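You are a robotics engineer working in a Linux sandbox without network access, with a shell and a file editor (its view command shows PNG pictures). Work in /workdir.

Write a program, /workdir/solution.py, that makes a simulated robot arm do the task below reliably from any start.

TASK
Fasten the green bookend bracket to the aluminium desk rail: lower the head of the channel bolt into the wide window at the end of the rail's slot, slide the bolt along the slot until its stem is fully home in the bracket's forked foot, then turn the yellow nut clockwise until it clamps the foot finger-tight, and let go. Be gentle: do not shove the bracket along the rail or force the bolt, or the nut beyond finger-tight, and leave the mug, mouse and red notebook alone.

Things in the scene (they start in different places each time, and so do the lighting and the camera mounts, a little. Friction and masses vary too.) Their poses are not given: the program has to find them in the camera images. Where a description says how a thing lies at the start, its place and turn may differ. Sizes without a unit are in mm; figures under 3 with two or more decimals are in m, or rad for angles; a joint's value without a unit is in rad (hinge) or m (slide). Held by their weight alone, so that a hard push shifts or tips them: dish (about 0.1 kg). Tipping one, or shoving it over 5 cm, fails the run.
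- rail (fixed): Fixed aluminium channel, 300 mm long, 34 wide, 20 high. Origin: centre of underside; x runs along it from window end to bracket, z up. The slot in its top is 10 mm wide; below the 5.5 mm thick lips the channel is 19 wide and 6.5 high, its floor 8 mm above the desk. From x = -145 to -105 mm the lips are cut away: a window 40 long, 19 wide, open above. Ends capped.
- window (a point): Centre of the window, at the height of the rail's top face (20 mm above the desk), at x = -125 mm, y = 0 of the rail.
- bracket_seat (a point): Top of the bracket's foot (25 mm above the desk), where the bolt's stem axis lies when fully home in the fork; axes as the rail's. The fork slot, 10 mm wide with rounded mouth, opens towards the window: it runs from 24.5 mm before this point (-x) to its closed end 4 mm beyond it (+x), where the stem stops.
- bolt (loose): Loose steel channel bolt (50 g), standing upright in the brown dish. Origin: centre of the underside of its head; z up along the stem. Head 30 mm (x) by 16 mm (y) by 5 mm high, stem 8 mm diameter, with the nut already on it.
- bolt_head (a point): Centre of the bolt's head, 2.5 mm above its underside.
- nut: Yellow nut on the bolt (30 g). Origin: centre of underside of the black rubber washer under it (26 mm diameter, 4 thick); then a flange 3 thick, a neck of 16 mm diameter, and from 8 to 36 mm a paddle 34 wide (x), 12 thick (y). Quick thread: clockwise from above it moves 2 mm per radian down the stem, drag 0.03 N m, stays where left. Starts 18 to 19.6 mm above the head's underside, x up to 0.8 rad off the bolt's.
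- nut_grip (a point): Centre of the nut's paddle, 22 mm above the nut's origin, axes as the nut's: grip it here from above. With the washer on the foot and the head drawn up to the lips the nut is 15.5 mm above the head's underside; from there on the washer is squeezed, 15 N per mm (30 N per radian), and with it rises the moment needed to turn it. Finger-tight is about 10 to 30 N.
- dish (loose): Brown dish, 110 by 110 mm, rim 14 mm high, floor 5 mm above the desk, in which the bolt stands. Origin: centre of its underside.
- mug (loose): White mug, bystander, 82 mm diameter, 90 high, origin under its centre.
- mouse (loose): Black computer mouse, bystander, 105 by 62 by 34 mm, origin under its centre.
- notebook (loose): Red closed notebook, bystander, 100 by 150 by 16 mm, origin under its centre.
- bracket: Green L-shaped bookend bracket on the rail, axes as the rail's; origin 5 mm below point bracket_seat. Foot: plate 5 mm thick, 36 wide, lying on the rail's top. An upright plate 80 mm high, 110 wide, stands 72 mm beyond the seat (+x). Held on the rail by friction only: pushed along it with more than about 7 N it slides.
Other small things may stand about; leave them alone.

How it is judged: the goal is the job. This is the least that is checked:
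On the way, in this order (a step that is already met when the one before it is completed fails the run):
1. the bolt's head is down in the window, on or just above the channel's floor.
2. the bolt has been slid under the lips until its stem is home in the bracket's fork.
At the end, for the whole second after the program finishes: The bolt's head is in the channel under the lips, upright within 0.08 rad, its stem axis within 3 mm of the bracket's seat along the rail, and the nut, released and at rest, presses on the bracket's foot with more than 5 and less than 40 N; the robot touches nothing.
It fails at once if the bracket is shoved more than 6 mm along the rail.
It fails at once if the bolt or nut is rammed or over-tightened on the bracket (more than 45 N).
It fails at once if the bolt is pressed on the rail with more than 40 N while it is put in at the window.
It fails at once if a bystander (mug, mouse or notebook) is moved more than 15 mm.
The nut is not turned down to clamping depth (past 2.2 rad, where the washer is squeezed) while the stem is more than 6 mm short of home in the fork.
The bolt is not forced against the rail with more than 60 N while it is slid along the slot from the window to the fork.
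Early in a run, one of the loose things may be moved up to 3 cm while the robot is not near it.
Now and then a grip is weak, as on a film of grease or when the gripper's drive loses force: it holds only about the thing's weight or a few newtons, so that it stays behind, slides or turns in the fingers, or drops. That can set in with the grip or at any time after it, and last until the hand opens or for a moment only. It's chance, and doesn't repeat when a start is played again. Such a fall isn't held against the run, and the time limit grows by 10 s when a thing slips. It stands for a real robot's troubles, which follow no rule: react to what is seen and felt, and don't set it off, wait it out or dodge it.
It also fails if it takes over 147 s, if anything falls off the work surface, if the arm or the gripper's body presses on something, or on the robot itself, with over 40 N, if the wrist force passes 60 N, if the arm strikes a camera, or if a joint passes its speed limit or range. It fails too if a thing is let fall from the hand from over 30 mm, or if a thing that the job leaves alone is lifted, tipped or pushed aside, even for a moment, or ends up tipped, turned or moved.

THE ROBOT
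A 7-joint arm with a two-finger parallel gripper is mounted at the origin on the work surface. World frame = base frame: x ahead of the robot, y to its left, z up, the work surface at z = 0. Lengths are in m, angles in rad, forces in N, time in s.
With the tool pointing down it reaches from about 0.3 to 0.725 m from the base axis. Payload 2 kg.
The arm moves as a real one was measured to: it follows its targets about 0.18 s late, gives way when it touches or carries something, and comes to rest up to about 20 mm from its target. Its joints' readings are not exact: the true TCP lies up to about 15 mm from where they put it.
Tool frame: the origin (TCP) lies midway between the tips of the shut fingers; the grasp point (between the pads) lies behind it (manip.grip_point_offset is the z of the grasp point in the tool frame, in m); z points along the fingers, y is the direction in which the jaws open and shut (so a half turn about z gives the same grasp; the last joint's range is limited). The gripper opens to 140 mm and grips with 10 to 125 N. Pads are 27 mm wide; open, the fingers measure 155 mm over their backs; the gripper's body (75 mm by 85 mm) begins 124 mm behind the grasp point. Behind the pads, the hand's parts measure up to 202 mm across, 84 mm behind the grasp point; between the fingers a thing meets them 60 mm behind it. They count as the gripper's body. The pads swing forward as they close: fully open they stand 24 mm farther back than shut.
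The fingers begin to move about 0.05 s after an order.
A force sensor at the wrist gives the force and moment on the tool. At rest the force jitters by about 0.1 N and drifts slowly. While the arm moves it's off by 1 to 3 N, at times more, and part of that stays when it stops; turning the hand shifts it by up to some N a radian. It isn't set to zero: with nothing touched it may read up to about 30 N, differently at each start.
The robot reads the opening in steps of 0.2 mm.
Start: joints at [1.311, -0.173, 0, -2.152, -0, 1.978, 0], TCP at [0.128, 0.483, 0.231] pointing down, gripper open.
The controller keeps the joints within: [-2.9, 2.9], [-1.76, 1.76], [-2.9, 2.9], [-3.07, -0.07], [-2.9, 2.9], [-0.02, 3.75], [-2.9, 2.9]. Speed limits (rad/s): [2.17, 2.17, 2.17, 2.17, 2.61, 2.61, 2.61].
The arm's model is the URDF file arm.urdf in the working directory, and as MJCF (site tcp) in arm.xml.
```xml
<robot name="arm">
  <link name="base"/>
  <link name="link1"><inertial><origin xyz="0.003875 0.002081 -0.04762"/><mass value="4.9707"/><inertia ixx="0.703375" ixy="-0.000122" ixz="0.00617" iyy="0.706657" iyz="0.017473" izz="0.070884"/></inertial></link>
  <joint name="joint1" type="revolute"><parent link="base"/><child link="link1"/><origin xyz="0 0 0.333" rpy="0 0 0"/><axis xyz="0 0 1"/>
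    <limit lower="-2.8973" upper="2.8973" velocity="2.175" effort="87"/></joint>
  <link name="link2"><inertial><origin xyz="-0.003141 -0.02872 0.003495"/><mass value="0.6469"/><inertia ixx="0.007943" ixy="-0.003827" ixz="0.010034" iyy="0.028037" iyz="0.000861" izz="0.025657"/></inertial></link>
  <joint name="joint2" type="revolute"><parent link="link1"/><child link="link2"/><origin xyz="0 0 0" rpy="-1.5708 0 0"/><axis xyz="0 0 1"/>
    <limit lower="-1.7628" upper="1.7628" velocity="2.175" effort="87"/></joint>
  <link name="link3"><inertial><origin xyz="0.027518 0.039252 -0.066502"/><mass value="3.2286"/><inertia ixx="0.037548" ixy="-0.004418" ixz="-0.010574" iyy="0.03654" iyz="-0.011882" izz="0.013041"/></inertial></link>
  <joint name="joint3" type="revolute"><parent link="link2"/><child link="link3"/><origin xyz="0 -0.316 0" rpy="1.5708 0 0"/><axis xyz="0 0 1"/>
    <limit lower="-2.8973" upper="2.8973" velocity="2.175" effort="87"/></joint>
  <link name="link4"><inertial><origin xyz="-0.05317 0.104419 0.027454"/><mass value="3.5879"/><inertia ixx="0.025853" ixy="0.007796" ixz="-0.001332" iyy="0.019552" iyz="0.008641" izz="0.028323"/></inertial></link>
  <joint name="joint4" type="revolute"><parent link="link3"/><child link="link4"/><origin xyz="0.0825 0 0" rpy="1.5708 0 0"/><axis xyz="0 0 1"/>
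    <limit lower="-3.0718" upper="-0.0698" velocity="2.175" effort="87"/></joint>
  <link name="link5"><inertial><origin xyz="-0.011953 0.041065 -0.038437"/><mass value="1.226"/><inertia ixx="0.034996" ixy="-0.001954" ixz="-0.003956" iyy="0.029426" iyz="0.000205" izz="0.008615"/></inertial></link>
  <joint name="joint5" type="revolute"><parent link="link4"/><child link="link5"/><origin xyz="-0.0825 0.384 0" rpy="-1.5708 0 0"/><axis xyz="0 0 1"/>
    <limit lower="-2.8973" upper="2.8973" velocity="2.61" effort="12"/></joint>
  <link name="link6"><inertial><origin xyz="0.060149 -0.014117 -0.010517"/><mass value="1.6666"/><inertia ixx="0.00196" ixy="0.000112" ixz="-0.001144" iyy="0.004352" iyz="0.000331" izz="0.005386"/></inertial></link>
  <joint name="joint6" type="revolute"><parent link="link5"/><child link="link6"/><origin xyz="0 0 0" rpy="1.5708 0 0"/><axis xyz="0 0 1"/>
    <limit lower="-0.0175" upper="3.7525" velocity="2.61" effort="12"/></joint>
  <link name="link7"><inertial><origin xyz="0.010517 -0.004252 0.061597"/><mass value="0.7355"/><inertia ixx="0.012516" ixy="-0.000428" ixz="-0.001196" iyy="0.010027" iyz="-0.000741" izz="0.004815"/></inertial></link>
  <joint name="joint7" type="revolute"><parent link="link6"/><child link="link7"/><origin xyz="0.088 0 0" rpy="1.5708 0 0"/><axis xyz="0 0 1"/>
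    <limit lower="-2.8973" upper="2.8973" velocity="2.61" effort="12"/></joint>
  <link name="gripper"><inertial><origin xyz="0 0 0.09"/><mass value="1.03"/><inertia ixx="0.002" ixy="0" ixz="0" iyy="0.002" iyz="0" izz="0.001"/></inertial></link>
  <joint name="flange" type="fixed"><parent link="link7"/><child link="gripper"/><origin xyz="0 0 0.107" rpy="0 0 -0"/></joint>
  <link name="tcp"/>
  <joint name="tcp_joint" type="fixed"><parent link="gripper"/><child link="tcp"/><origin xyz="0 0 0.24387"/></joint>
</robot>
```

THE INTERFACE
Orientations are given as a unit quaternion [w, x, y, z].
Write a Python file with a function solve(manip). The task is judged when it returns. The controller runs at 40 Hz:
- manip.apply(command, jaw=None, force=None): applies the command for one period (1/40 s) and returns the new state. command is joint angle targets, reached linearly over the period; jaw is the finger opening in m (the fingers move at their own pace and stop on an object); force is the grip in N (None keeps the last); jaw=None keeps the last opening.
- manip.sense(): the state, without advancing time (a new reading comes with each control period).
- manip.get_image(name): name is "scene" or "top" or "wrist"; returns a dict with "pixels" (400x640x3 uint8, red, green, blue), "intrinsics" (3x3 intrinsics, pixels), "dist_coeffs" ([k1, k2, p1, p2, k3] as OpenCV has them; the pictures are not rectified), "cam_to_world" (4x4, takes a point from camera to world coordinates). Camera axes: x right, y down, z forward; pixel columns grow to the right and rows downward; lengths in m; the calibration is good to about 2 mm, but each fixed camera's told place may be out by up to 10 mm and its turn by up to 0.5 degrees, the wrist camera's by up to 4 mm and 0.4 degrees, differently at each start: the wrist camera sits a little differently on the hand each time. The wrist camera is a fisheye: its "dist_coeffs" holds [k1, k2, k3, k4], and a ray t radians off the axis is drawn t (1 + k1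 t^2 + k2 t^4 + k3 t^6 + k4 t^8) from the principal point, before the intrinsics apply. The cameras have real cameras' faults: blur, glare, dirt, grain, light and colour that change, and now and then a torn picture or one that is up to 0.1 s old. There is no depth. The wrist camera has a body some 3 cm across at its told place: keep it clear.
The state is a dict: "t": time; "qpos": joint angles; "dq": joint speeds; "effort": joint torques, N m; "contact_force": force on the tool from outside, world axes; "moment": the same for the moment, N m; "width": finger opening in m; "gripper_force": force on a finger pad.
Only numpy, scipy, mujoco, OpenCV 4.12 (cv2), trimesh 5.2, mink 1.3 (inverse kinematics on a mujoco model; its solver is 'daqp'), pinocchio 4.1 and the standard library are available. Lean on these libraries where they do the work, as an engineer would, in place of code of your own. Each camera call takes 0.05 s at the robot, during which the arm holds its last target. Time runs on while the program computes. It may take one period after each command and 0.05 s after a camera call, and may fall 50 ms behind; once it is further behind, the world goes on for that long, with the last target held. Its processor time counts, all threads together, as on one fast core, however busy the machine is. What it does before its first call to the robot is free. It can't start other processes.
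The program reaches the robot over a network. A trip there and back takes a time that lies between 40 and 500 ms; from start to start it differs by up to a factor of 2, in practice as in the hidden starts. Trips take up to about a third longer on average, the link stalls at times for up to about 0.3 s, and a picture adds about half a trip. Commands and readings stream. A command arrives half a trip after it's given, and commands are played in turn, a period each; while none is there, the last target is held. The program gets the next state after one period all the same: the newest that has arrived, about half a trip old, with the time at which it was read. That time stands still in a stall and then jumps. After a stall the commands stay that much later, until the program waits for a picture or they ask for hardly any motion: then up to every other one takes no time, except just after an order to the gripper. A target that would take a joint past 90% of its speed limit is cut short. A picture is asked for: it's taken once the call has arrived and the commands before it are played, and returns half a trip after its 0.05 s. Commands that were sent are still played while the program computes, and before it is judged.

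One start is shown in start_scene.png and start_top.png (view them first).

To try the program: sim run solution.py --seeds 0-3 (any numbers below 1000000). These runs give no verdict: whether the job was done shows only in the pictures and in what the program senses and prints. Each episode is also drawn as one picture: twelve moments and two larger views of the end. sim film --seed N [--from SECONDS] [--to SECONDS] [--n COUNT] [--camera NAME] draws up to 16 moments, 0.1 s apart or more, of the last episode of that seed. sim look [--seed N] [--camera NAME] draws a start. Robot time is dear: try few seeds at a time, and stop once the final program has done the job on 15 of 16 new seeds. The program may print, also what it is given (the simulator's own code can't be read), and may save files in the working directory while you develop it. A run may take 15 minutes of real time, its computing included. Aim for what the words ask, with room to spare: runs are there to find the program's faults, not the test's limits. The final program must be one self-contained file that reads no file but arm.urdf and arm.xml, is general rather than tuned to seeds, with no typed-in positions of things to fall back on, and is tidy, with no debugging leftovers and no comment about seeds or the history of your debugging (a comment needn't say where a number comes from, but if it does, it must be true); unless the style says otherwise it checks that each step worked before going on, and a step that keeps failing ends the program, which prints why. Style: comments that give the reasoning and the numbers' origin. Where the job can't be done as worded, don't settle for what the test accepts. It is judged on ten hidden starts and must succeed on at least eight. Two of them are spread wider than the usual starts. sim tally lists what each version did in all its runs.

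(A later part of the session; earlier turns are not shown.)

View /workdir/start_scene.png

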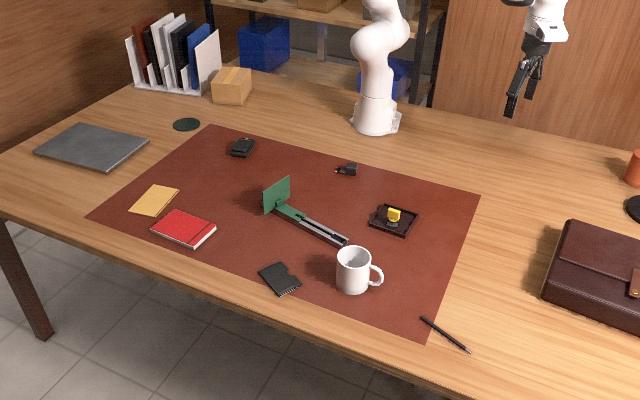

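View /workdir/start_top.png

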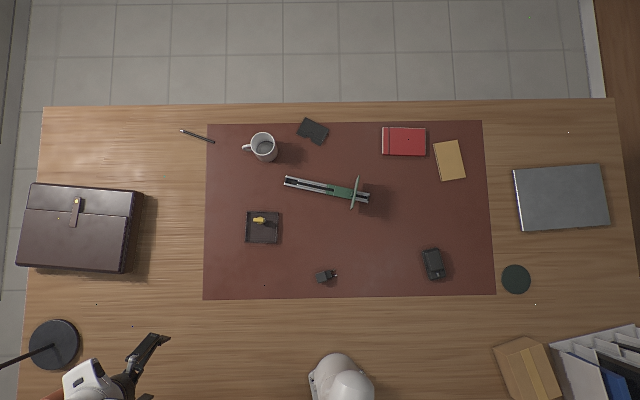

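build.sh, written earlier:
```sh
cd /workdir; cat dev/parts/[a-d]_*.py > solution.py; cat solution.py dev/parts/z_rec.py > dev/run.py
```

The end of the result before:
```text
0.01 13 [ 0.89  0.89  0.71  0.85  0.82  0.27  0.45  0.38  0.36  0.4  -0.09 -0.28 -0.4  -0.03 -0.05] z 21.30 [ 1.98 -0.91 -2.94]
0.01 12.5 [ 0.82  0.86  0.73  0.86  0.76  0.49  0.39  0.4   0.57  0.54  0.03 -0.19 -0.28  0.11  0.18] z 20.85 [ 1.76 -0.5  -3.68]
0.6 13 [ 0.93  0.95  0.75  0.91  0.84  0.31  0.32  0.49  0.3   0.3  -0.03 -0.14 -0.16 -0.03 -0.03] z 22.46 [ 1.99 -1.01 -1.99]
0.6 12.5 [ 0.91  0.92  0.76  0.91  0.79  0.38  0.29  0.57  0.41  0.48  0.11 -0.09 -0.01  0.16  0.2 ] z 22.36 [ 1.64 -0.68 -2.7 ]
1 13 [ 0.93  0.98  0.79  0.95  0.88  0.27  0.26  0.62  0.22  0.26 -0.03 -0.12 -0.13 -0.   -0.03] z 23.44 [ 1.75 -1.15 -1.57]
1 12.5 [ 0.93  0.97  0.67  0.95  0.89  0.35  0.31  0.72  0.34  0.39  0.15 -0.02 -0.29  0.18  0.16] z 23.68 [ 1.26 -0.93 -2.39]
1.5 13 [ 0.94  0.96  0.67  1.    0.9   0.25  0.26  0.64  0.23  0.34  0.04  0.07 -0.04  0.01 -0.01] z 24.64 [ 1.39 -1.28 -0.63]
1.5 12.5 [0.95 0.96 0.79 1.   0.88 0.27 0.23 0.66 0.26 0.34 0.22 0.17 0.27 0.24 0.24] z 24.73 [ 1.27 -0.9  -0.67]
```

```bash
cd /workdir && python3 - <<'EOF'
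import pickle,glob,numpy as np
log,ims,fits=pickle.load(open(glob.glob('dev/rec/*.pkl')[0],'rb'))
g=lambda k:np.array([l[1][k] for l in log]);t=g('t');F=g('contact_force');M=g('moment')
for a,b in(((47.4,48.5),(49.6,51)),((59.2,59.95),(60.3,61.2))):
    s=lambda r:(t>r[0])&(t<r[1]);print(F[s(b)].mean(0)-F[s(a)].mean(0),M[s(b)].mean(0)-M[s(a)].mean(0))
EOF
python3 - <<'EOF'
p='/workdir/dev/parts/c_vision.py';s=open(p).read()
s=s.replace('''YELLOW_PARTS = [box((-17, 17), (-6, 6), (8, 36)), cylinder(13, (4, 7)), cylinder(8, (7, 8))]
''','''# The paddle's edges look rounded; a bevel of 1 mm fits the pictures best.
PADDLE = np.vstack([box((-17, 17), (-5, 5), (9, 35)), box((-16, 16), (-6, 6), (9, 35)),
                    box((-16, 16), (-5, 5), (8, 36))])
YELLOW_PARTS = [PADDLE, cylinder(13, (4, 7)), cylinder(8, (7, 8))]
''')
s=s.replace("if total < 12 or not matches","if total < 6 or not matches")
s=s.replace('''    def find_rail(self, view):''','''    def slip(self, view):
        """Pixels by which the ends of the held paddle, all that shows of it, are out of place."""
        frames = self.frames(view)
        edges = self.visible_edges(view, frames, "nut")
        expected, normals = view.normals(frames["nut"], edges)
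        pixels, _, found = view.find_edges(frames["nut"], edges, 12)
        offsets = np.where(found, np.sum((pixels - expected) * normals, axis=1), 12)
        ends = [offsets[side * normals[:, 1] > 0.8] for side in (-1, 1)]
        return max((abs(np.median(end)) for end in ends if len(end) > 2), default=12)

    def find_rail(self, view):''')
open(p,'w').write(s)
p='/workdir/dev/parts/a_head.py';s=open(p).read()
s=s.replace('''class Setback(''','''class OutOfReach(Failure):
    """Raised before the arm has moved, so another pose may be tried."""


class Setback(''');open(p,'w').write(s)
p='/workdir/dev/parts/b_arm.py';s=open(p).read()
s=s.replace('raise Failure(f"the pose','raise OutOfReach(f"the pose');open(p,'w').write(s)
EOF
cat > dev/parts/d_job.py <<'EOF'

# ------------------------------------------------------------------------------------------------
# The job
# ------------------------------------------------------------------------------------------------

class Job:
    OPENING = 36 * MM  # 12 mm of room beside the paddle, yet narrow enough to work by the bracket
    GRIP_FORCE = 60.0  # N; the paddle would need over 1 N m to prise that open
    GRIP_HEIGHT = 13 * MM  # fingertips above the nut's origin: clear of flange and neck (8 mm)
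    VIEW_HEIGHT = 0.15  # fingertips clear the bracket (105 mm) even before calibration
    CARRY_HEIGHT = 38 * MM  # of the head: over dish and rail, but not far to fall
    BOLT_WEIGHT = 0.8  # N
    SENSOR_LEVER = 0.35  # m; measured ratio of the wrist's moment to a sideways force on the bolt
    # Angles of the nut, clockwise from the rail. It starts 19.6 mm up when in line with the head,
    # and bears on the foot at 15.5 mm, 2.05 rad on; the head has 0.1 rad of play in the channel.
    LOOSE, BEARING = 0.9, 2.15
    SQUEEZE = 0.65  # rad beyond bearing; at 30 N per rad the middle of finger-tight

    def __init__(self, arm):
        self.arm, self.scene = arm, Scene(arm)
        self.places = []  # where the bolt may be, the likeliest first
        self.in_channel = False
        self.angle = 0.4  # of the nut, as last known while the bolt is in the channel
        self.tight_angle = self.BEARING + self.SQUEEZE

    def say(self, text):
        print(f"{self.arm.state['t']:5.1f} s  {text}")

    def run(self):
        self.survey()
        for _ in range(6):
            try:
                self.find_bolt()
                self.grip()
                if not self.in_channel:
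                    self.carry()
                    self.insert()
                self.slide_home()
                self.tighten()
                self.let_go()
                self.check_result()
                return
            except Setback as setback:
                self.say(f"{setback}; starting again from a new grip")
                self.let_go()
        raise Failure("six grips were not enough")

    # ---- looking -------------------------------------------------------------------------------

    def look(self, *names, radii=(5, 3, 2)):
        """Refine the scene from a wrist picture; a second one is taken if the first is bad."""
        for _ in range(2):
            view = View(self.arm, "wrist")
            if self.scene.fit(view, names, radii) >= Scene.GOOD_SHARE:
                return view
        raise Setback(f"{' and '.join(names)} not seen where expected")

    def overview(self):
        """Rough places from the top camera, or from the scene camera if that shows no rail."""
        for name in ("top", "top", "scene"):
            overview = Overview(View(self.arm, name))
            likeness, rail, seat = overview.rail()
            if likeness > 0.6:
                return overview, rail, seat
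        raise Failure("no rail in the pictures of the fixed cameras")

    def survey(self):
        """Find the rail, and calibrate hand and camera on it from three sides."""
        arm, scene = self.arm, self.scene
        arm.jaw, arm.grip_force = self.OPENING, self.GRIP_FORCE
        arm.tick()
        overview, rail, seat = self.overview()
        self.places = overview.nuts()
        scene.guess_rail(rail, seat)
        # The tool may face either way along the rail: take the way that leaves joint 7, which is
        # about the bearing less the tool's yaw, nearest to zero half way through the tightening.
        self.facing = min((0, np.pi), key=lambda a: abs(wrap(bearing_of(rail) - yaw_of(rail) - a + 1.5)))
        good = 0
        for yaw in self.facing - np.array([0, 0.5, 1]) * np.pi:
            middle = scene.rail() @ shift((scene.seat + WINDOW_X) / 2, 0, self.VIEW_HEIGHT)
            arm.move(middle @ turn(yaw) @ shift(0.03) @ DOWN)  # 30 mm on centres it in the picture
            good += any(scene.find_rail(View(arm, "wrist"), first=not good) for _ in range(2))
        if good < 2:
            raise Failure("the wrist camera cannot make out the rail")
        self.say(f"rail at {np.round(scene.rail()[:2, 3], 3)}, seat at x = {scene.seat / MM:.1f} mm")

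    def spot_bolt(self, place):
        """Look down on a place; True if the nut is within 10 cm of it and its shape fits."""
        arm, scene = self.arm, self.scene
        above = shift(*place, self.VIEW_HEIGHT)
        yaw = yaw_of(scene.rail()) + self.facing - self.angle if self.in_channel else bearing_of(above)
        arm.move(above @ turn(yaw) @ DOWN)
        height = 26 * MM if self.in_channel else 23 * MM  # of the nut: in the channel, in the dish
        for _ in range(2):
            view = View(arm, "wrist")
            blob = scene.yellow_blob(view, place, 0.1)
            if blob is not None:
                standing = [shift(z=height) @ turn(yaw) for yaw in np.arange(16) * np.pi / 16]
                overlap, nut = scene.match_nut(view, blob, standing)
                scene.guess_nut(nut, [0.01, 0.01, 0.004, 0.002, 0.002, 0.2])
                share = scene.fit(view, ("nut",))
                self.say(f"DBG overlap {overlap:.2f} share {share:.2f}")
                if share >= Scene.GOOD_SHARE:
                    return True
        return False

    def find_bolt(self):
        scene = self.scene
        if not any(self.spot_bolt(place) for place in self.places):
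            raise Failure("the bolt is nowhere to be seen")
        self.places = [scene.nut()[:2, 3]]
        if self.in_channel:
            self.face_nut(yaw_of(scene.rail()) + self.facing - self.angle)
            self.read_angle()
            scene.twist = self.angle
        else:
            self.face_nut(bearing_of(scene.nut()))
            self.measure_twist()

    def face_nut(self, yaw):
        """The nut looks the same after a half turn: take the x axis that is nearer to yaw."""
        self.scene.flip_nut(round(wrap(yaw - yaw_of(self.scene.nut())) / np.pi))

    def measure_twist(self):
        """How far the nut is turned from the head, which shows only in slanting views."""
        arm, scene = self.arm, self.scene
        twists, evidence = np.arange(-0.9, 1.1, 0.02), []
        for side in (1, -1):
            # The head is some 0.4 rad on from the paddle; look at its long sides.
            target = scene.nut() @ shift(z=15 * MM) @ turn(0.4) @ DOWN
            for lean in (0.6, 0.35, 0):
                with contextlib.suppress(OutOfReach):
                    arm.move(target @ pose(rotvec=(side * lean, 0, 0)) @ shift(z=-0.11))
                    break
            evidence.append(scene.head_evidence(self.look("nut", radii=(10, 5, 3, 2)), twists))
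        scene.twist = twists[np.sum(evidence, axis=0).argmax()]
        self.say(f"bolt at {np.round(scene.nut()[:3, 3], 4)}, nut {scene.twist:.2f} rad from the head DBG {twists[np.argmax(evidence,axis=1)]}")

    # ---- where the bolt is, and what it feels --------------------------------------------------

    def nut_on_rail(self):
        scene = self.scene
        return inv(scene.rail()) @ (self.arm.tcp @ scene.nut() if scene.held else scene.nut())

    def head_on_rail(self):
        return (self.nut_on_rail() @ head_in_nut(self.scene.twist))[:3, 3]

    def read_angle(self):
        angle = self.facing - yaw_of(self.nut_on_rail())
        self.angle += wrap(angle - self.angle, np.pi)
        return self.angle

    def short_of_home(self):
        return self.scene.seat - self.nut_on_rail()[0, 3]

    def holding_nut_at(self, x, y, z, angle):
        """The TCP's pose that puts the held nut upright at a place and angle on the rail."""
        return self.scene.rail() @ shift(x, y, z) @ turn(self.facing - angle) @ inv(self.scene.nut())

    def holding_head_at(self, x, y, z, yaw=0.0):
        twist = self.scene.twist
        return self.holding_nut_at(x, y, z - head_in_nut(twist)[2, 3], twist - yaw)

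    def tare(self):
        self.arm.hold(0.2)
        self.zero_force, self.zero_moment = self.arm.mean("contact_force", 8), self.arm.mean("moment", 8)

    def lift_felt(self):
        return (self.arm.mean("contact_force") - self.zero_force)[2]

    def resistance(self):
        """Force against sliding towards the bracket. The moment shows it with far less noise."""
        return (self.arm.mean("moment") - self.zero_moment) @ self.scene.rail()[:3, 1] / self.SENSOR_LEVER

    def grip_changed(self):
        """Fingers close on a bolt that has gone, and a failing drive lets the paddle part them."""
        return abs(self.arm.state["width"] - self.grip_width) > 1.5 * MM

    def check_width(self):
        if self.grip_changed():
            raise Setback(f"the fingers went from {self.grip_width / MM:.1f} to {self.arm.state['width'] / MM:.1f} mm apart")

    def move_bolt(self, goal, speed, stop=lambda: False):
        stopped = self.arm.move(goal, speed, lambda: self.grip_changed() or stop())
        self.check_width()
        return stopped

    def check_hand(self, *names):
        """Look at the held nut and the named things. True if it sits in the fingers as it did."""
        scene = self.scene
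        scene.loosen(Scene.NUT, [0.5 * MM, 0, 0.5 * MM, 0, 0.005, 0])
        for _ in range(2):
            view = View(self.arm, "wrist")
            self.check_width()
            self.say(f"DBG slip {scene.slip(view):.1f} w {self.arm.state['width']/MM:.1f} f {self.arm.state['gripper_force']:.0f}")
            if scene.slip(view) < 3:  # pixels, about 1.5 mm
                scene.fit(view, ("nut", *names))
                return True
        return False

    # ---- the steps -----------------------------------------------------------------------------

    def grip(self):
        arm, scene = self.arm, self.scene

        def grasp():
            return scene.nut() @ shift(z=self.GRIP_HEIGHT) @ DOWN

        arm.move(shift(z=35 * MM) @ grasp(), 0.15)  # 12 mm above the paddle
        self.look("nut", *(("rail", "bracket") if self.in_channel else ()), radii=(8, 4, 2))
        arm.move(shift(z=30 * MM) @ grasp(), 0.05)
        self.tare()
        if arm.move(grasp(), 0.04, lambda: self.lift_felt() > 5):
            raise Setback("the fingers ran into something")
        arm.settle()
        if arm.miss(grasp()) > 0.5 * MM:
            arm.place(grasp())
        self.tare()
        arm.free, arm.jaw = False, 0.0
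        arm.settle()
        self.grip_width, self.picked_at = arm.state["width"], arm.tcp
        # The pads centre the paddle and square it up; along them it stays as it stood.
        x, _, z = (inv(arm.tcp) @ scene.nut())[:3, 3]
        scene.guess_nut(shift(x, 0, z) @ DOWN, [MM, 0.3 * MM, 0.7 * MM, 0.004, 0.01, 0.004], held=True)
        if not 7 * MM < self.grip_width < 14 * MM:  # 12 mm, less what the pads yield
            raise Setback(f"the fingers closed to {self.grip_width / MM:.1f} mm, not on the paddle")

    def carry(self):
        arm = self.arm
        arm.push = np.array([0, 0, self.BOLT_WEIGHT])
        self.move_bolt(shift(z=max(self.CARRY_HEIGHT - self.head_on_rail()[2], 0.01)) @ arm.tcp, 0.08)
        arm.free = True
        self.move_bolt(self.holding_head_at(WINDOW_X, 0, self.CARRY_HEIGHT), 0.15)

    def insert(self):
        """Lower the head into the window, which leaves it 1.5 mm a side or 0.1 rad of yaw.

        If it lands on the rail instead, lift it and try a little turned or to one side.
        """
        arm = self.arm
        tries = [(0, 0), (0, 0.1), (0, -0.1), (1.5, 0), (-1.5, 0), (0, 0.22), (0, -0.22)]
        for y, yaw in tries:
            if not self.check_hand("rail"):
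                raise Setback("the bolt has moved in the fingers")
            above = self.holding_head_at(WINDOW_X, y * MM, RAIL_TOP + 5 * MM, yaw)
            arm.place(above, 0.04, tolerance=0.6 * MM)
            self.tare()
            arm.free = False
            # Aiming 4 mm below the floor presses on it with about 2 N.
            self.move_bolt(self.holding_head_at(WINDOW_X, y * MM, CHANNEL_FLOOR - 4 * MM, yaw), 0.015,
                           lambda: self.lift_felt() > 4)
            arm.settle()
            height = self.head_on_rail()[2]
            self.say(f"head lowered to {height / MM:.1f} mm DBG {self.head_on_rail()/MM} {self.lift_felt():.1f}")
            if height < CHANNEL_FLOOR + 3.5 * MM:
                self.in_channel = True
                return
            self.move_bolt(shift(z=5 * MM) @ above, 0.04)
            arm.free = True
        raise Setback("the head does not go into the window")

    def turn_nut(self, angle, speed, stop=lambda: False):
        """Turn the nut about the stem's own axis, following it up or down the thread."""
        start = self.read_angle()
        x, y, z = self.nut_on_rail()[:3, 3]

        def height(a):
            # On its way down the washer meets the foot at 1.3 rad; it then stays there while the
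            # head is drawn up to the lips, and sinks again as it is squeezed.
            return -PITCH * (min(a, 1.3) + max(a - self.BEARING, 0))

        poses = [self.holding_nut_at(x, y, z + height(a) - height(start), a)
                 for a in np.linspace(start, angle, 8)[1:]]
        stopped = self.arm.follow(poses, abs(angle - start) / speed, lambda: self.grip_changed() or stop())
        self.arm.settle()
        self.read_angle()
        self.check_width()
        return stopped

    def slide_home(self):
        """Slide the head along the channel's floor until the stem is felt and seen to be home."""
        arm, scene = self.arm, self.scene
        if self.read_angle() > self.BEARING and abs(self.short_of_home()) < 1.5 * MM:
            return  # gripped anew when already clamped in the right place
        # 1 N down keeps the head below the lips and the washer above the foot.
        arm.push = np.array([0, 0, -1.0])
        for attempt in range(3):
            if self.angle > self.LOOSE + 0.1 or (attempt and self.angle > 0.5):
                self.turn_nut(0.5, 0.7)
                self.tare()

            def slide(x, speed, limit):
                goal = self.holding_nut_at(x, 0, self.nut_on_rail()[2, 3], self.angle)
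                self.move_bolt(goal, speed, lambda: abs(self.resistance()) > limit)

            def check():
                scene.loosen(Scene.SEAT, 0.5 * MM)
                if not self.check_hand("rail", "bracket"):
                    raise Setback("the bolt has moved in the fingers")

            # The washer comes over the prongs 37.5 mm before the seat; until then only the fixed
            # rail can be met.
            if self.short_of_home() > 50 * MM:
                slide(scene.seat - 42 * MM, 0.03, 5)
                check()
            if self.short_of_home() <= 50 * MM:
                # Aiming 7 mm beyond the seat presses on it with 2.5 N. Should anything catch
                # earlier, the 0.7 s until the arm obeys add 3 N at this speed: still under 7 N.
                slide(scene.seat + 7 * MM, 0.012, 2.5)
                arm.settle()
                check()
            self.say(f"stem {self.short_of_home() / MM:.1f} mm from home, resisting with {self.resistance():.1f} N DBG seat {scene.seat/MM:.1f}")
            if abs(self.short_of_home()) < 1.5 * MM and self.resistance() > 0.8:
                return
            slide(max(self.nut_on_rail()[0, 3] - 12 * MM, WINDOW_X), 0.02, 5)
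            arm.settle()
        raise Setback("the bolt sticks in the slot")

    def tighten(self):
        arm = self.arm
        arm.push = self.scene.rail()[:3, :3] @ [1.0, 0, -1.0]  # 1 N keeps the stem home
        first = len(arm.states)
        if self.read_angle() < 1.3:
            self.turn_nut(1.4, 0.7)
        self.tare()
        self.turn_nut(self.tight_angle, 0.35, lambda: arm.mean("moment")[2] - self.zero_moment[2] > 0.3)
        S = arm.states[first:]
        c = np.array([wrap(self.facing + yaw_of(self.scene.rail()) - yaw_of(arm.forward(s['qpos']+arm.offsets))-1.5)+1.5 for s in S]); m = np.array([s['moment'][2] for s in S]); k=(c>1.45)&(c<self.angle-.01)
        fits=[(np.linalg.lstsq(np.c_[c[k]*0+1,c[k],np.maximum(c[k]-kn,0)],m[k],rcond=None)[:2],kn) for kn in np.arange(1.6,2.7,.02)]
        best=min(fits,key=lambda f:f[0][1].sum()); self.say(f"DBG knee {best[1]:.2f} {best[0][0]} angle {self.angle:.2f}")

    def let_go(self):
        """Open the hand with the bolt supported, and rise clear of it."""
        arm, scene = self.arm, self.scene
        arm.settle()
        if scene.held and not self.in_channel and arm.state["width"] > 5 * MM:
            arm.move(shift(z=15 * MM) @ arm.tcp, 0.08)
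            arm.move(shift(z=arm.tcp[2, 3] - self.picked_at[2, 3]) @ self.picked_at, 0.15)
            arm.settle()
            self.tare()
            arm.free = False
            arm.move(shift(z=-3 * MM) @ self.picked_at, 0.02, lambda: self.lift_felt() > 2)
            arm.settle()
        if scene.held:
            self.places = [arm.tcp[:2, 3], self.picked_at[:2, 3]]
            scene.guess_nut(arm.tcp @ scene.nut(), [3 * MM, 3 * MM, 1.5 * MM, 0.004, 0.004, 0.1])
        arm.push, arm.jaw = np.zeros(3), self.OPENING
        arm.settle()
        arm.move(shift(z=0.05) @ arm.tcp, 0.1)
        arm.free = True

    def check_result(self):
        self.scene.loosen(Scene.SEAT, 0.5 * MM)
        self.look("nut", "rail", "bracket", radii=(8, 4, 2))
        short, angle = self.short_of_home(), self.read_angle()
        self.say(f"released: stem {short / MM:.1f} mm from home, nut at {angle:.2f} rad DBG seat {self.scene.seat/MM:.1f} z {self.nut_on_rail()[2,3]/MM:.1f} trip {self.arm.trip:.2f}")
        if abs(short) > 2 * MM or abs(angle - self.tight_angle) > 0.2:
            raise Setback("the bolt is not as it should be")


def solve(manip):
    arm = Arm()
    arm.connect(manip)
    job = Job(arm)
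    try:
        job.run()
        job.say("done")
    except Failure as failure:
        job.say(f"giving up: {failure}")
EOF
python3 - <<'EOF'
p='/workdir/dev/parts/c_vision.py';s=open(p).read()
s=s.replace("import itertools","import contextlib\nimport itertools")
s=s.replace("def fit(self, view, names, radii=(5, 3, 2), enough=0.6):","def fit(self, view, names, radii=(5, 3, 2)):").replace("if share >= enough:","if share >= self.GOOD_SHARE:")
s=s.replace("    EDGE_NOISE =","    GOOD_SHARE = 0.6  # of the edge samples within a pixel of the model; clean views give over 0.75\n    EDGE_NOISE =")
a=s.index("    def find_rail(self");b=s.index("    def yellow_blob")
s=s[:a]+'''    def find_rail(self, view, first):
        """True if the rail was fitted. At first sight it may be 4 cm from where it is expected."""
        if first:
            camera = self.frames(view)["camera"]
            _, rail = match_rail(view, camera, self.rail() @ shift(WINDOW_X),
                                 np.arange(-0.1, 0.11, 0.02), (-0.04, 0.04), (-0.04, 0.04))
            self.guess_rail(rail, match_seat(view, camera, rail))
        radii = (6, 4, 3, 2) if first else (12, 6, 3, 2)
        return self.fit(view, ("rail", "bracket"), radii) >= self.GOOD_SHARE

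'''+s[b:]
s=s.replace('''    def rail(self, x=None):''','''    def flip_nut(self, half_turns):
        """Describe the same nut by axes turned about its stem."""
        sigma = np.sqrt(np.diag(self.P)[self.NUT])
        self.guess_nut(self.nut() @ turn(half_turns * np.pi), 2 * sigma)

    def rail(self, x=None):''')
open(p,'w').write(s)
p='/workdir/dev/parts/a_head.py';s=open(p).read()
s=s.replace("import itertools","import contextlib\nimport itertools");open(p,'w').write(s)
p='/workdir/dev/parts/b_arm.py';s=open(p).read()
a=s.index("    def place(self");b=s.index("    def picture")
s=s[:a]+'''    def miss(self, goal):
        """How far the TCP is from goal. Height counts half, a rotation by its effect 50 mm away."""
        offset, rotation = difference(self.tcp, goal)
        return max(np.linalg.norm(offset * [1, 1, 0.5]), 50 * MM * np.linalg.norm(rotation))

    def place(self, goal, speed=0.05, tolerance=0.5 * MM):
        """Move to goal in free air, and correct up to three times."""
        for _ in range(4):
            self.move(goal, speed)
            self.settle()
            if self.miss(goal) < tolerance:
                break

'''+s[b:];open(p,'w').write(s)
EOF
sh dev/build.sh; time sim run dev/run.py --seeds 2-5
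```

```text
[-0.52375564  2.0245634   0.22483478] [ 0.73530028  0.17969187 -0.00574271]
[-0.89677633 -0.93525674  0.00778898] [-0.25840343  0.14852559 -0.11397966]
seed 2: ran (62.22 s, 0.61 s of it while the program computed)
  peaks (forces smoothed over 0.04 s; joint_speed as a share of its limit): {'wrist_N': 3.72, 'joint_speed': 0.62}
  printed:
     10.9 s  rail at [ 0.581 -0.087], seat at x = 32.3 mm
     14.2 s  DBG overlap 0.77 share 0.85
     19.8 s  bolt at [0.5886 0.3166 0.0244], nut 0.50 rad from the head DBG [0.5 0.5]
     32.1 s  DBG slip 1.4 w 9.3 f 60
     36.7 s  head lowered to 8.8 mm DBG [-125.14999573    0.55736803    8.76401979] 2.9
     42.2 s  DBG slip 0.7 w 9.3 f 60
     48.1 s  DBG slip 0.1 w 9.3 f 60
     48.1 s  stem -0.1 mm from home, resisting with 3.1 N DBG seat 31.5
     57.0 s  DBG knee 2.26 [-0.02018134  0.04442691  0.19166834] angle 2.79
     60.6 s  released: stem -0.3 mm from home, nut at 2.79 rad DBG seat 31.4 z 23.9 trip 0.39
     60.6 s  done
    saved dev/rec/221417_5070.pkl
seed 3: ran (57.8 s, 0.55 s of it while the program computed)
  peaks (forces smoothed over 0.04 s; joint_speed as a share of its limit): {'wrist_N': 4.32, 'joint_speed': 0.63}
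  printed:
      9.9 s  rail at [ 0.458 -0.043], seat at x = 6.9 mm
     12.9 s  DBG overlap 0.66 share 0.93
     18.6 s  bolt at [0.3824 0.3124 0.0227], nut 0.42 rad from the head DBG [0.6  0.34]
     29.8 s  DBG slip 1.6 w 9.3 f 60
     33.8 s  head lowered to 6.9 mm DBG [-124.8276204     0.63669809    6.9072919 ] 3.7
     38.4 s  DBG slip 0.7 w 9.3 f 60
     44.1 s  DBG slip 0.6 w 9.3 f 60
     44.1 s  stem 0.4 mm from home, resisting with 4.3 N DBG seat 6.1
     52.9 s  DBG knee 2.28 [-0.01539028  0.03881093  0.1947698 ] angle 2.79
     56.3 s  released: stem -0.4 mm from home, nut at 2.79 rad DBG seat 6.7 z 21.0 trip 0.32
     56.3 s  done
    saved dev/rec/221412_5072.pkl
seed 4: ran (67.03 s, 0.56 s of it while the program computed)
  peaks (forces smoothed over 0.04 s; joint_speed as a share of its limit): {'wrist_N': 3.7, 'joint_speed': 0.63}
  printed:
     10.7 s  rail at [0.555 0.058], seat at x = 32.8 mm
     14.1 s  DBG overlap 0.77 share 0.86
     23.9 s  bolt at [0.5148 0.4316 0.0261], nut 0.68 rad from the head DBG [0.68 0.58]
     37.3 s  DBG slip 0.6 w 9.5 f 60
     41.5 s  head lowered to 7.3 mm DBG [-125.22467973    0.97552725    7.33698413] 2.0
     47.2 s  DBG slip 0.1 w 9.5 f 60
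     53.2 s  DBG slip 0.1 w 9.5 f 60
     53.2 s  stem -0.1 mm from home, resisting with 3.7 N DBG seat 31.7
     61.8 s  DBG knee 2.22 [-0.1751156   0.11396389  0.189686  ] angle 2.79
     65.5 s  released: stem 0.5 mm from home, nut at 2.79 rad DBG seat 32.3 z 23.1 trip 0.40
     65.5 s  done
    saved dev/rec/221423_5071.pkl
seed 5: ran (65.43 s, 0.62 s of it while the program computed)
  peaks (forces smoothed over 0.04 s; joint_speed as a share of its limit): {'wrist_N': 3.7, 'joint_speed': 0.62}
  printed:
     11.6 s  rail at [ 0.58  -0.094], seat at x = 4.3 mm
     14.8 s  DBG overlap 0.69 share 0.95
     21.1 s  bolt at [0.5527 0.1561 0.0219], nut 0.78 rad from the head DBG [0.68 0.78]
     35.4 s  DBG slip 1.6 w 9.5 f 60
     39.9 s  head lowered to 6.1 mm DBG [-124.59683494    0.45072803    6.09764735] 1.5
     44.6 s  DBG slip 0.4 w 9.5 f 60
     50.9 s  DBG slip 0.5 w 9.5 f 60
     50.9 s  stem 0.3 mm from home, resisting with 3.1 N DBG seat 3.8
     59.7 s  DBG knee 2.28 [ 0.8573     -0.44010152  0.3265567 ] angle 2.79
     63.8 s  released: stem -0.3 mm from home, nut at 2.80 rad DBG seat 4.4 z 20.3 trip 0.53
     63.8 s  done
    saved dev/rec/221420_5073.pkl
seed 2 drawn, picture: /workdir/pics/film_6_2.png
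seed 3 drawn, picture: /workdir/pics/film_6_3.png
seed 4 drawn, picture: /workdir/pics/film_6_4.png
seed 5 drawn, picture: /workdir/pics/film_6_5.png
4 run

real	1m25.783s
user	0m0.036s
sys	0m0.000s
```

```bash
cd /workdir && python3 dev/forces.py dev/rec/221412_5072.pkl 27 56; python3 dev/show.py dev/rec/221412_5072.pkl 4 13; cp m.png m3.png;  python3 dev/show.py dev/rec/221420_5073.pkl 4 13; python3 -c "
import cv2,numpy as np
cv2.imwrite('m.png',np.vstack([cv2.imread('m3.png'),cv2.imread('m.png')]))"
```

View /workdir/m.png

View /workdir/m2.png

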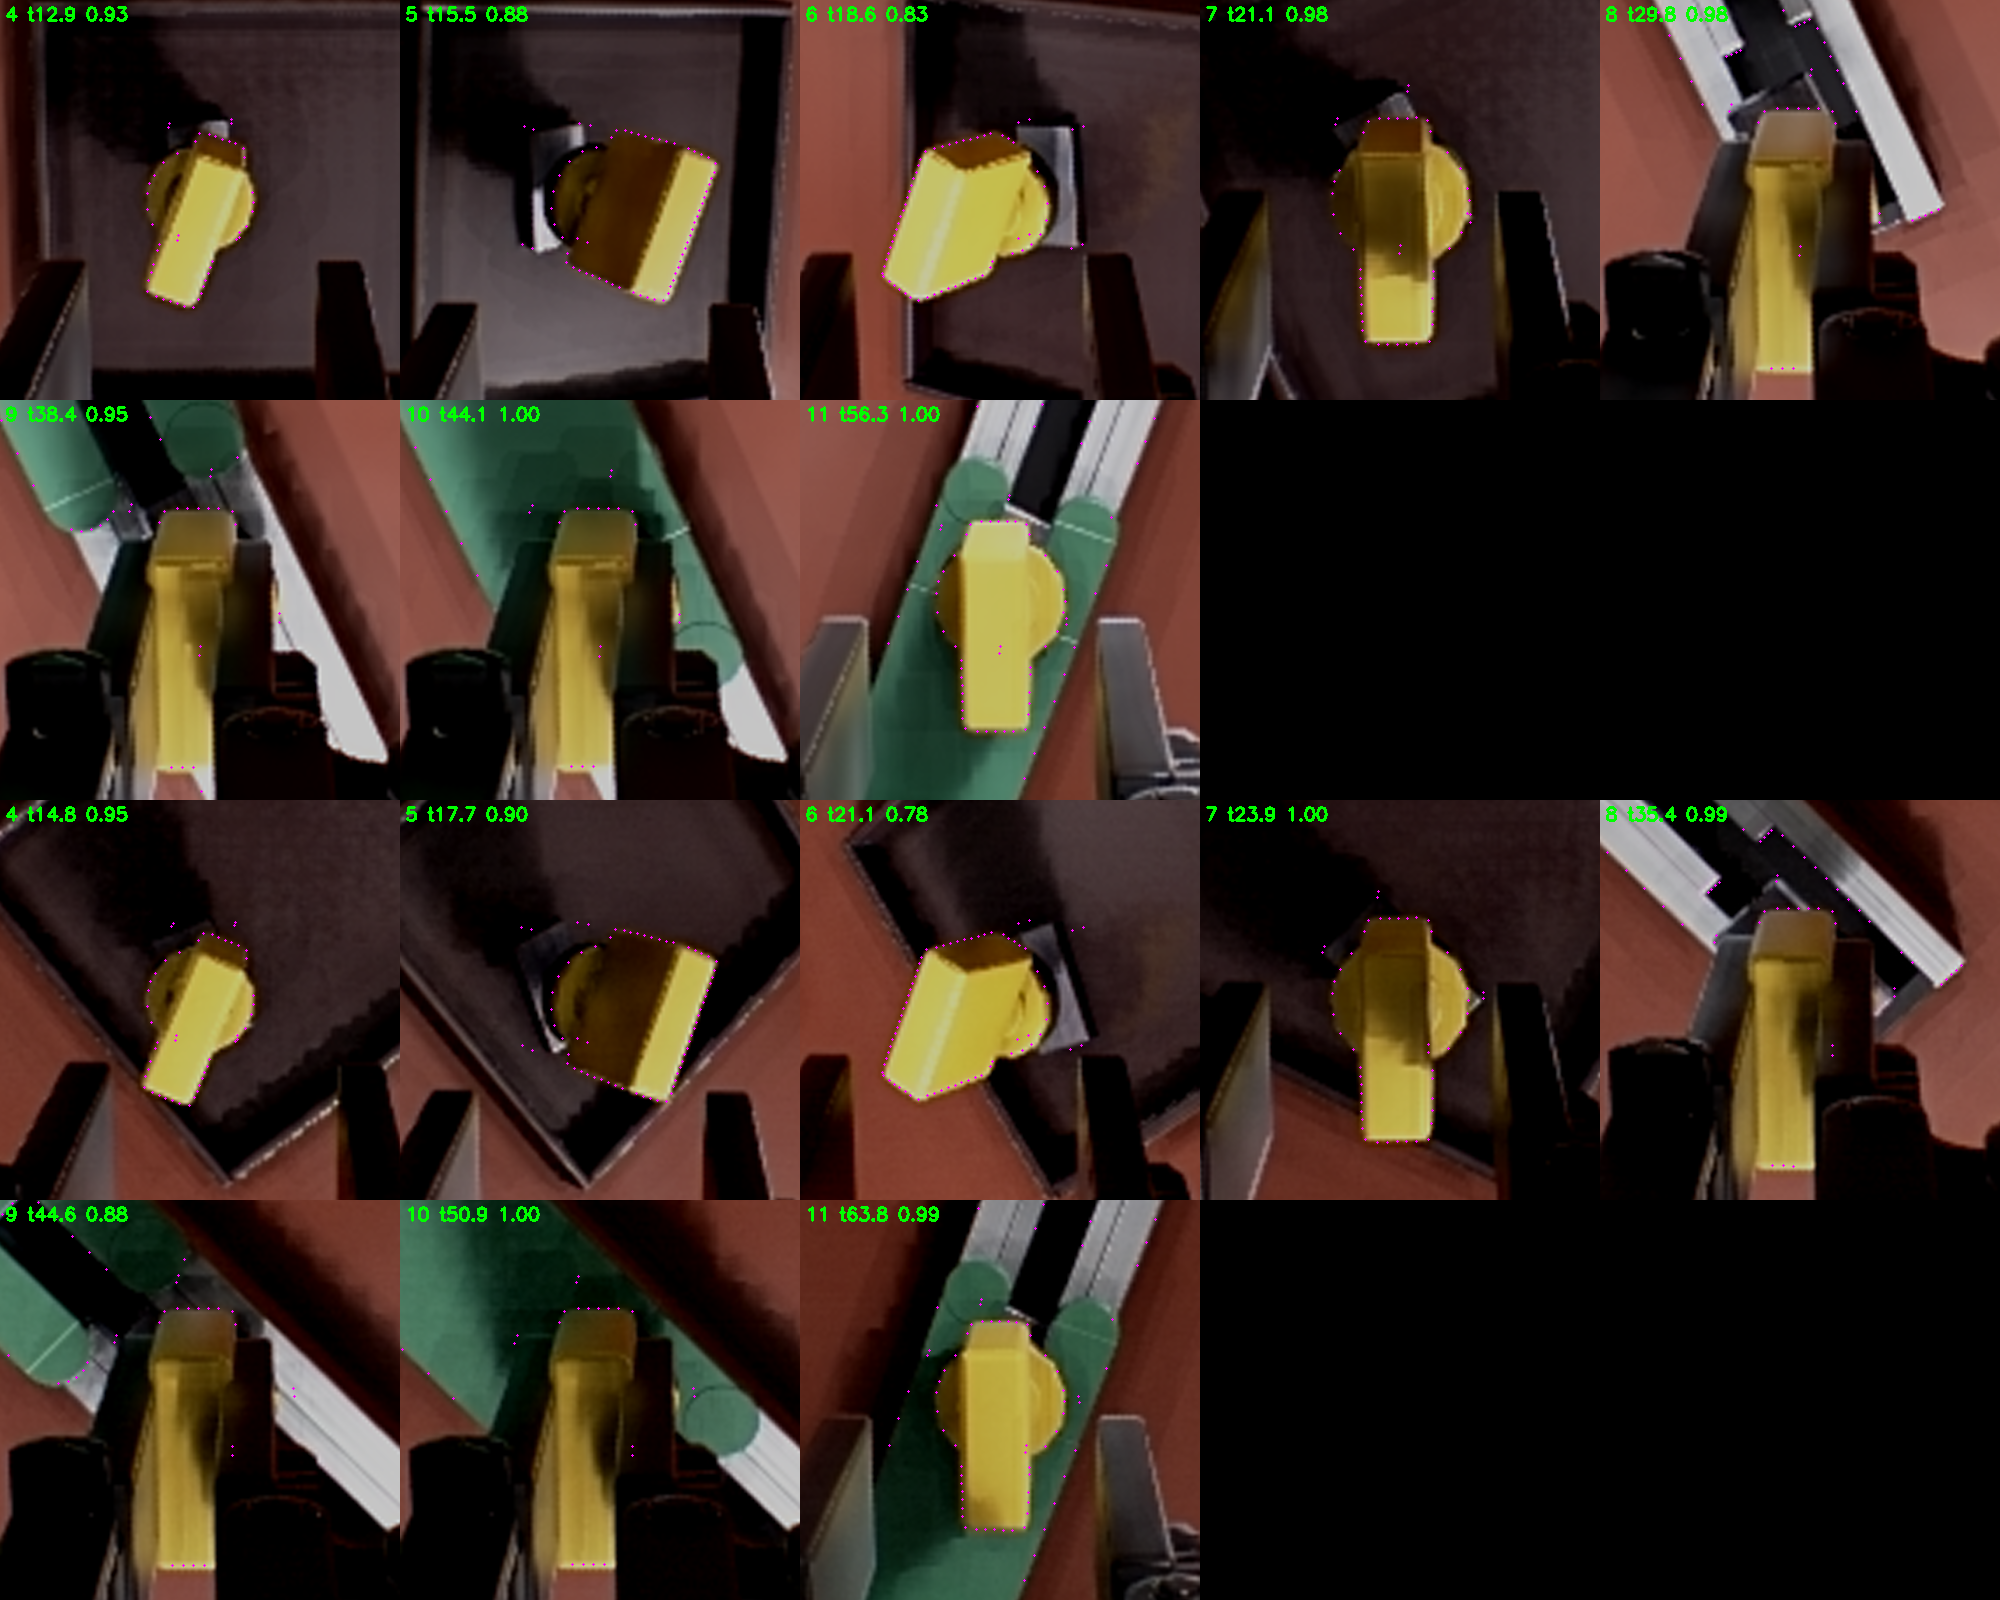

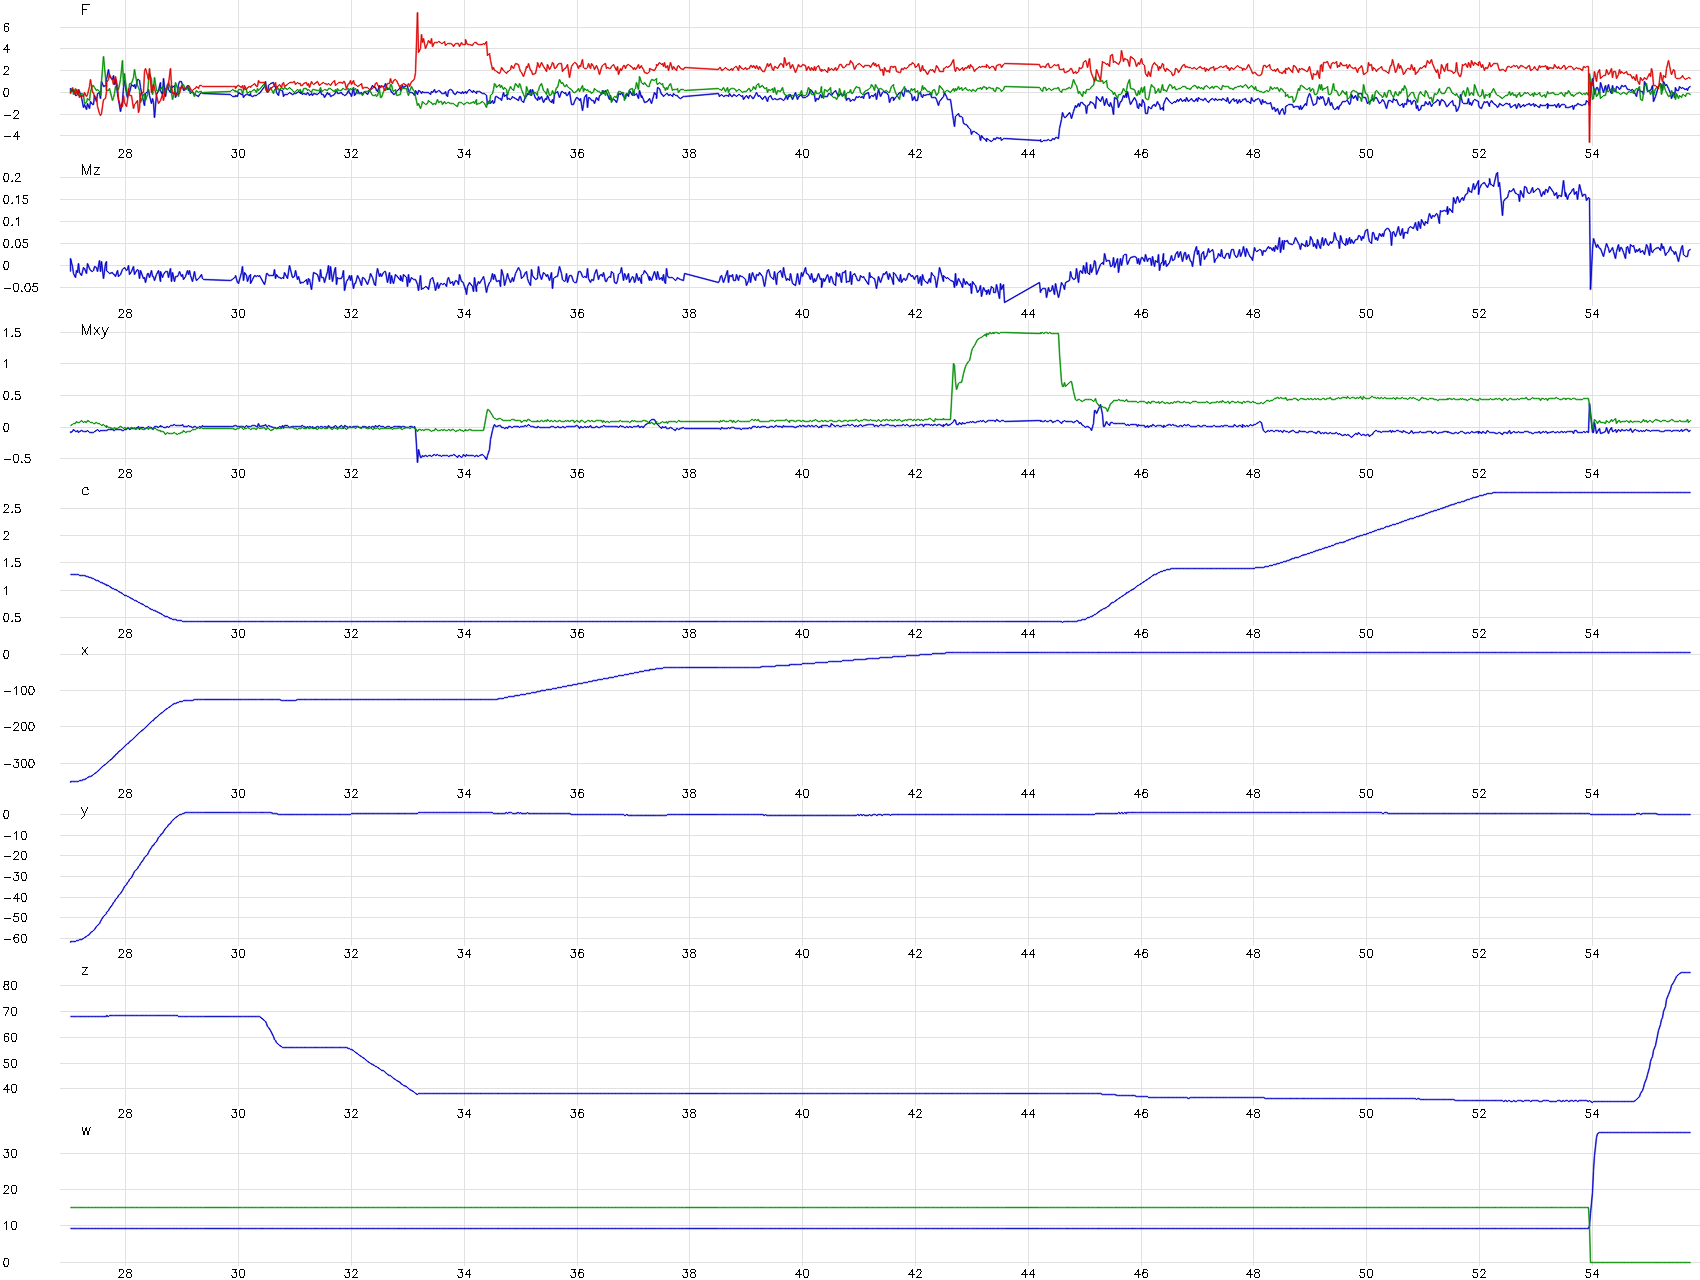

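```bash
cd /workdir && python3 - <<'EOF'
p='/workdir/dev/parts/c_vision.py';s=open(p).read()
s=s.replace('''# An edge sample is a row: point, direction along the edge, direction out of the part, and the
# mix of red, green and blue in which the part is brighter than what lies beyond the edge.
BRIGHT, GREEN, NOT_RED, YELLOW = (0, 1, 0), (-1, 1, 0), (-1, 0, 0), (0.5, 0.5, -1)
''','''# An edge sample is a row: point, direction along the edge, direction out of the part, and the
# channel of View.channels in which the part is higher than what lies beyond the edge.
BRIGHT, GREEN, NOT_RED, YELLOW = range(4)
''')
s=s.replace("0, *colour]","0, colour]").replace("*(point - part.mean(0)), *colour]","*(point - part.mean(0)), colour]")
s=s.replace('''        self.matrix = np.array''','''        red, green, blue = np.moveaxis(self.rgb, -1, 0)
        self.channels = np.dstack([green, green - red, -red, np.minimum(red, green) - blue])
        self.matrix = np.array''')
a=s.index("    def sample(self");b=s.index("        fall = profile")
s=s[:a]+'''    def find_edges(self, seen, edges, radius):
        """The steepest fall within `radius` pixels of each sample: place, normal, whether found."""
        pixels, normals = self.normals(seen, edges)
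        steps = np.arange(-radius - 1, radius + 1.25, 0.5)
        line = pixels[:, None] + steps[:, None] * normals[:, None]
        aside = normals[:, None, ::-1] * [1, -1]
        values = sum(sample(self.channels, line + k * aside) for k in (-1, 0, 1)) / 3
        profile = values[np.arange(len(edges)), :, edges[:, 9].astype(int)]
'''+s[b:]
s=s.replace('''class View:''','''def sample(image, pixels):
    u, v = np.moveaxis(pixels.astype(np.float32), -1, 0)
    return cv2.remap(image, u, v, cv2.INTER_CUBIC, borderMode=cv2.BORDER_REPLICATE)


class View:''')
a=s.index("    def head_evidence")
s=s[:a]+'''    def head_evidence(self, view, twists):
        """For each twist, how strongly the picture shows the edges of the head under the nut.

        Steel may look lighter or darker than the ground, so each straight edge counts with the
        size of its summed step in brightness; grain averages out along it. An edge may lie two
        pixels aside, which leaves its direction to decide. The root lifts the shadows.
        """
        frames = self.frames(view)
        hidden = (view.silhouette(frames["nut"], NUT_PARTS + [cylinder(4, (-15, 0))], margin=2)
                  | view.silhouette(frames["tool"], finger_parts(view.width), margin=2))
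        brightness = np.sqrt(view.rgb.mean(2) + 10)
        corners = [(-15, -8), (15, -8), (15, 8), (-15, 8), (-15, -8)]
        sides = [flat_edges(ends, 5 * MM, BRIGHT, 0.8)[::2] for ends in itertools.pairwise(corners)]
        across = np.arange(-3, 3.1, 0.5)[:, None, None]
        evidence = np.zeros(len(twists))
        for k, twist in enumerate(twists):
            seen = frames["nut"] @ head_in_nut(twist)
            eye = inv(seen)[:3, 3]
            feet = [side - 5 * MM * np.eye(10)[2] for side in sides if side[0, 6:9] @ eye > 0.4 * eye[2]]
            lines = sides + feet
            pixels, normals = view.normals(seen, np.vstack(lines))
            profile = sample(brightness, pixels + across * normals)
            steps = (profile[4:] - profile[:-4]) * view.clear(pixels, hidden)
            starts = np.cumsum([0] + [len(line) for line in lines[:-1]])
            evidence[k] = np.abs(np.add.reduceat(steps, starts, axis=1)).max(0).sum()
        return evidence

'''
open(p,'w').write(s)
EOF
sh dev/build.sh
cat > dev/t_twist.py <<'EOF'
import sys,pickle,glob,os,time
exec(open('solution.py').read());sys.path.insert(0,'dev');from plot import plot
np.set_printoptions(precision=2,suppress=True,linewidth=160)
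class A(Arm):
    def picture(s,n):s.states=[s.cur[2]];return s.cur[1]
P=[];tw=np.arange(-.9,1.1,.02)
for fn in sorted(glob.glob('dev/rec/*.pkl'))[int(sys.argv[1]):int(sys.argv[2])]:
    log,ims,fits=pickle.load(open(fn,'rb'))
    a=A();sc=Scene(a);sc.x,sc.P=[x.copy() for x in fits[0]['pre']];o=[];ev=[];n=0
    for f in fits:
        a.cur=ims[f['i']];v=View(a,'wrist')
        if f['names']==('nut',):
            if n==0:sc.guess_nut(f['guess'],[.01,.01,.001,.002,.002,.2])
            if n==1:sc.flip_nut(round(wrap(yaw_of(f['guess'])-yaw_of(sc.nut()))/np.pi))
            n+=1
        s=sc.fit(v,f['names'],(10,5,3,2))
        if n:ev.append(sc.head_evidence(v,tw));o.append(s)
        if n==4:break
    print(fn,np.array(o),tw[np.argmax(ev,1)],'%.2f'%tw[np.sum(ev[1:3],0).argmax()],'%.2f'%tw[np.sum(ev,0).argmax()],'z %.1f'%(sc.nut()[2,3]*1e3),sc.x[:3]*1e3,np.sqrt(np.diag(sc.P)[:3])*1e3)
    P.append((fn,[(tw,e) for e in ev]))
plot(P[:8],W=1000,H=170)
EOF
python3 dev/t_twist.py 0 10
```

View /workdir/m.png

```text
dev/rec/221127_3574.pkl [0.93 0.98 0.88 0.93] [0.62 0.68 0.64 0.66] 0.68 0.64 z 23.5 [ 1.73 -0.85 -1.75] [0.96 1.04 1.49]
dev/rec/221412_5072.pkl [0.93 0.97 0.97 1.  ] [0.44 0.42 0.46 0.46] 0.46 0.46 z 22.9 [-1.03 -0.43 -1.2 ] [0.94 1.03 1.31]
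dev/rec/221417_5070.pkl [0.74 0.52 0.98 1.  ] [0.54 0.36 0.54 0.52] 0.54 0.54 z 22.7 [-1.27 -1.6  -2.04] [1.02 1.08 1.55]
dev/rec/221420_5073.pkl [0.95 0.9  0.97 0.98] [0.8  0.76 0.76 0.8 ] 0.76 0.76 z 22.2 [-2.    2.45 -1.2 ] [0.95 1.01 1.43]
dev/rec/221423_5071.pkl [0.86 0.93 0.96 0.95] [0.66 0.7  0.6  0.62] 0.60 0.60 z 22.2 [-0.44  1.89 -3.3 ] [1.01 1.01 1.5 ]
```

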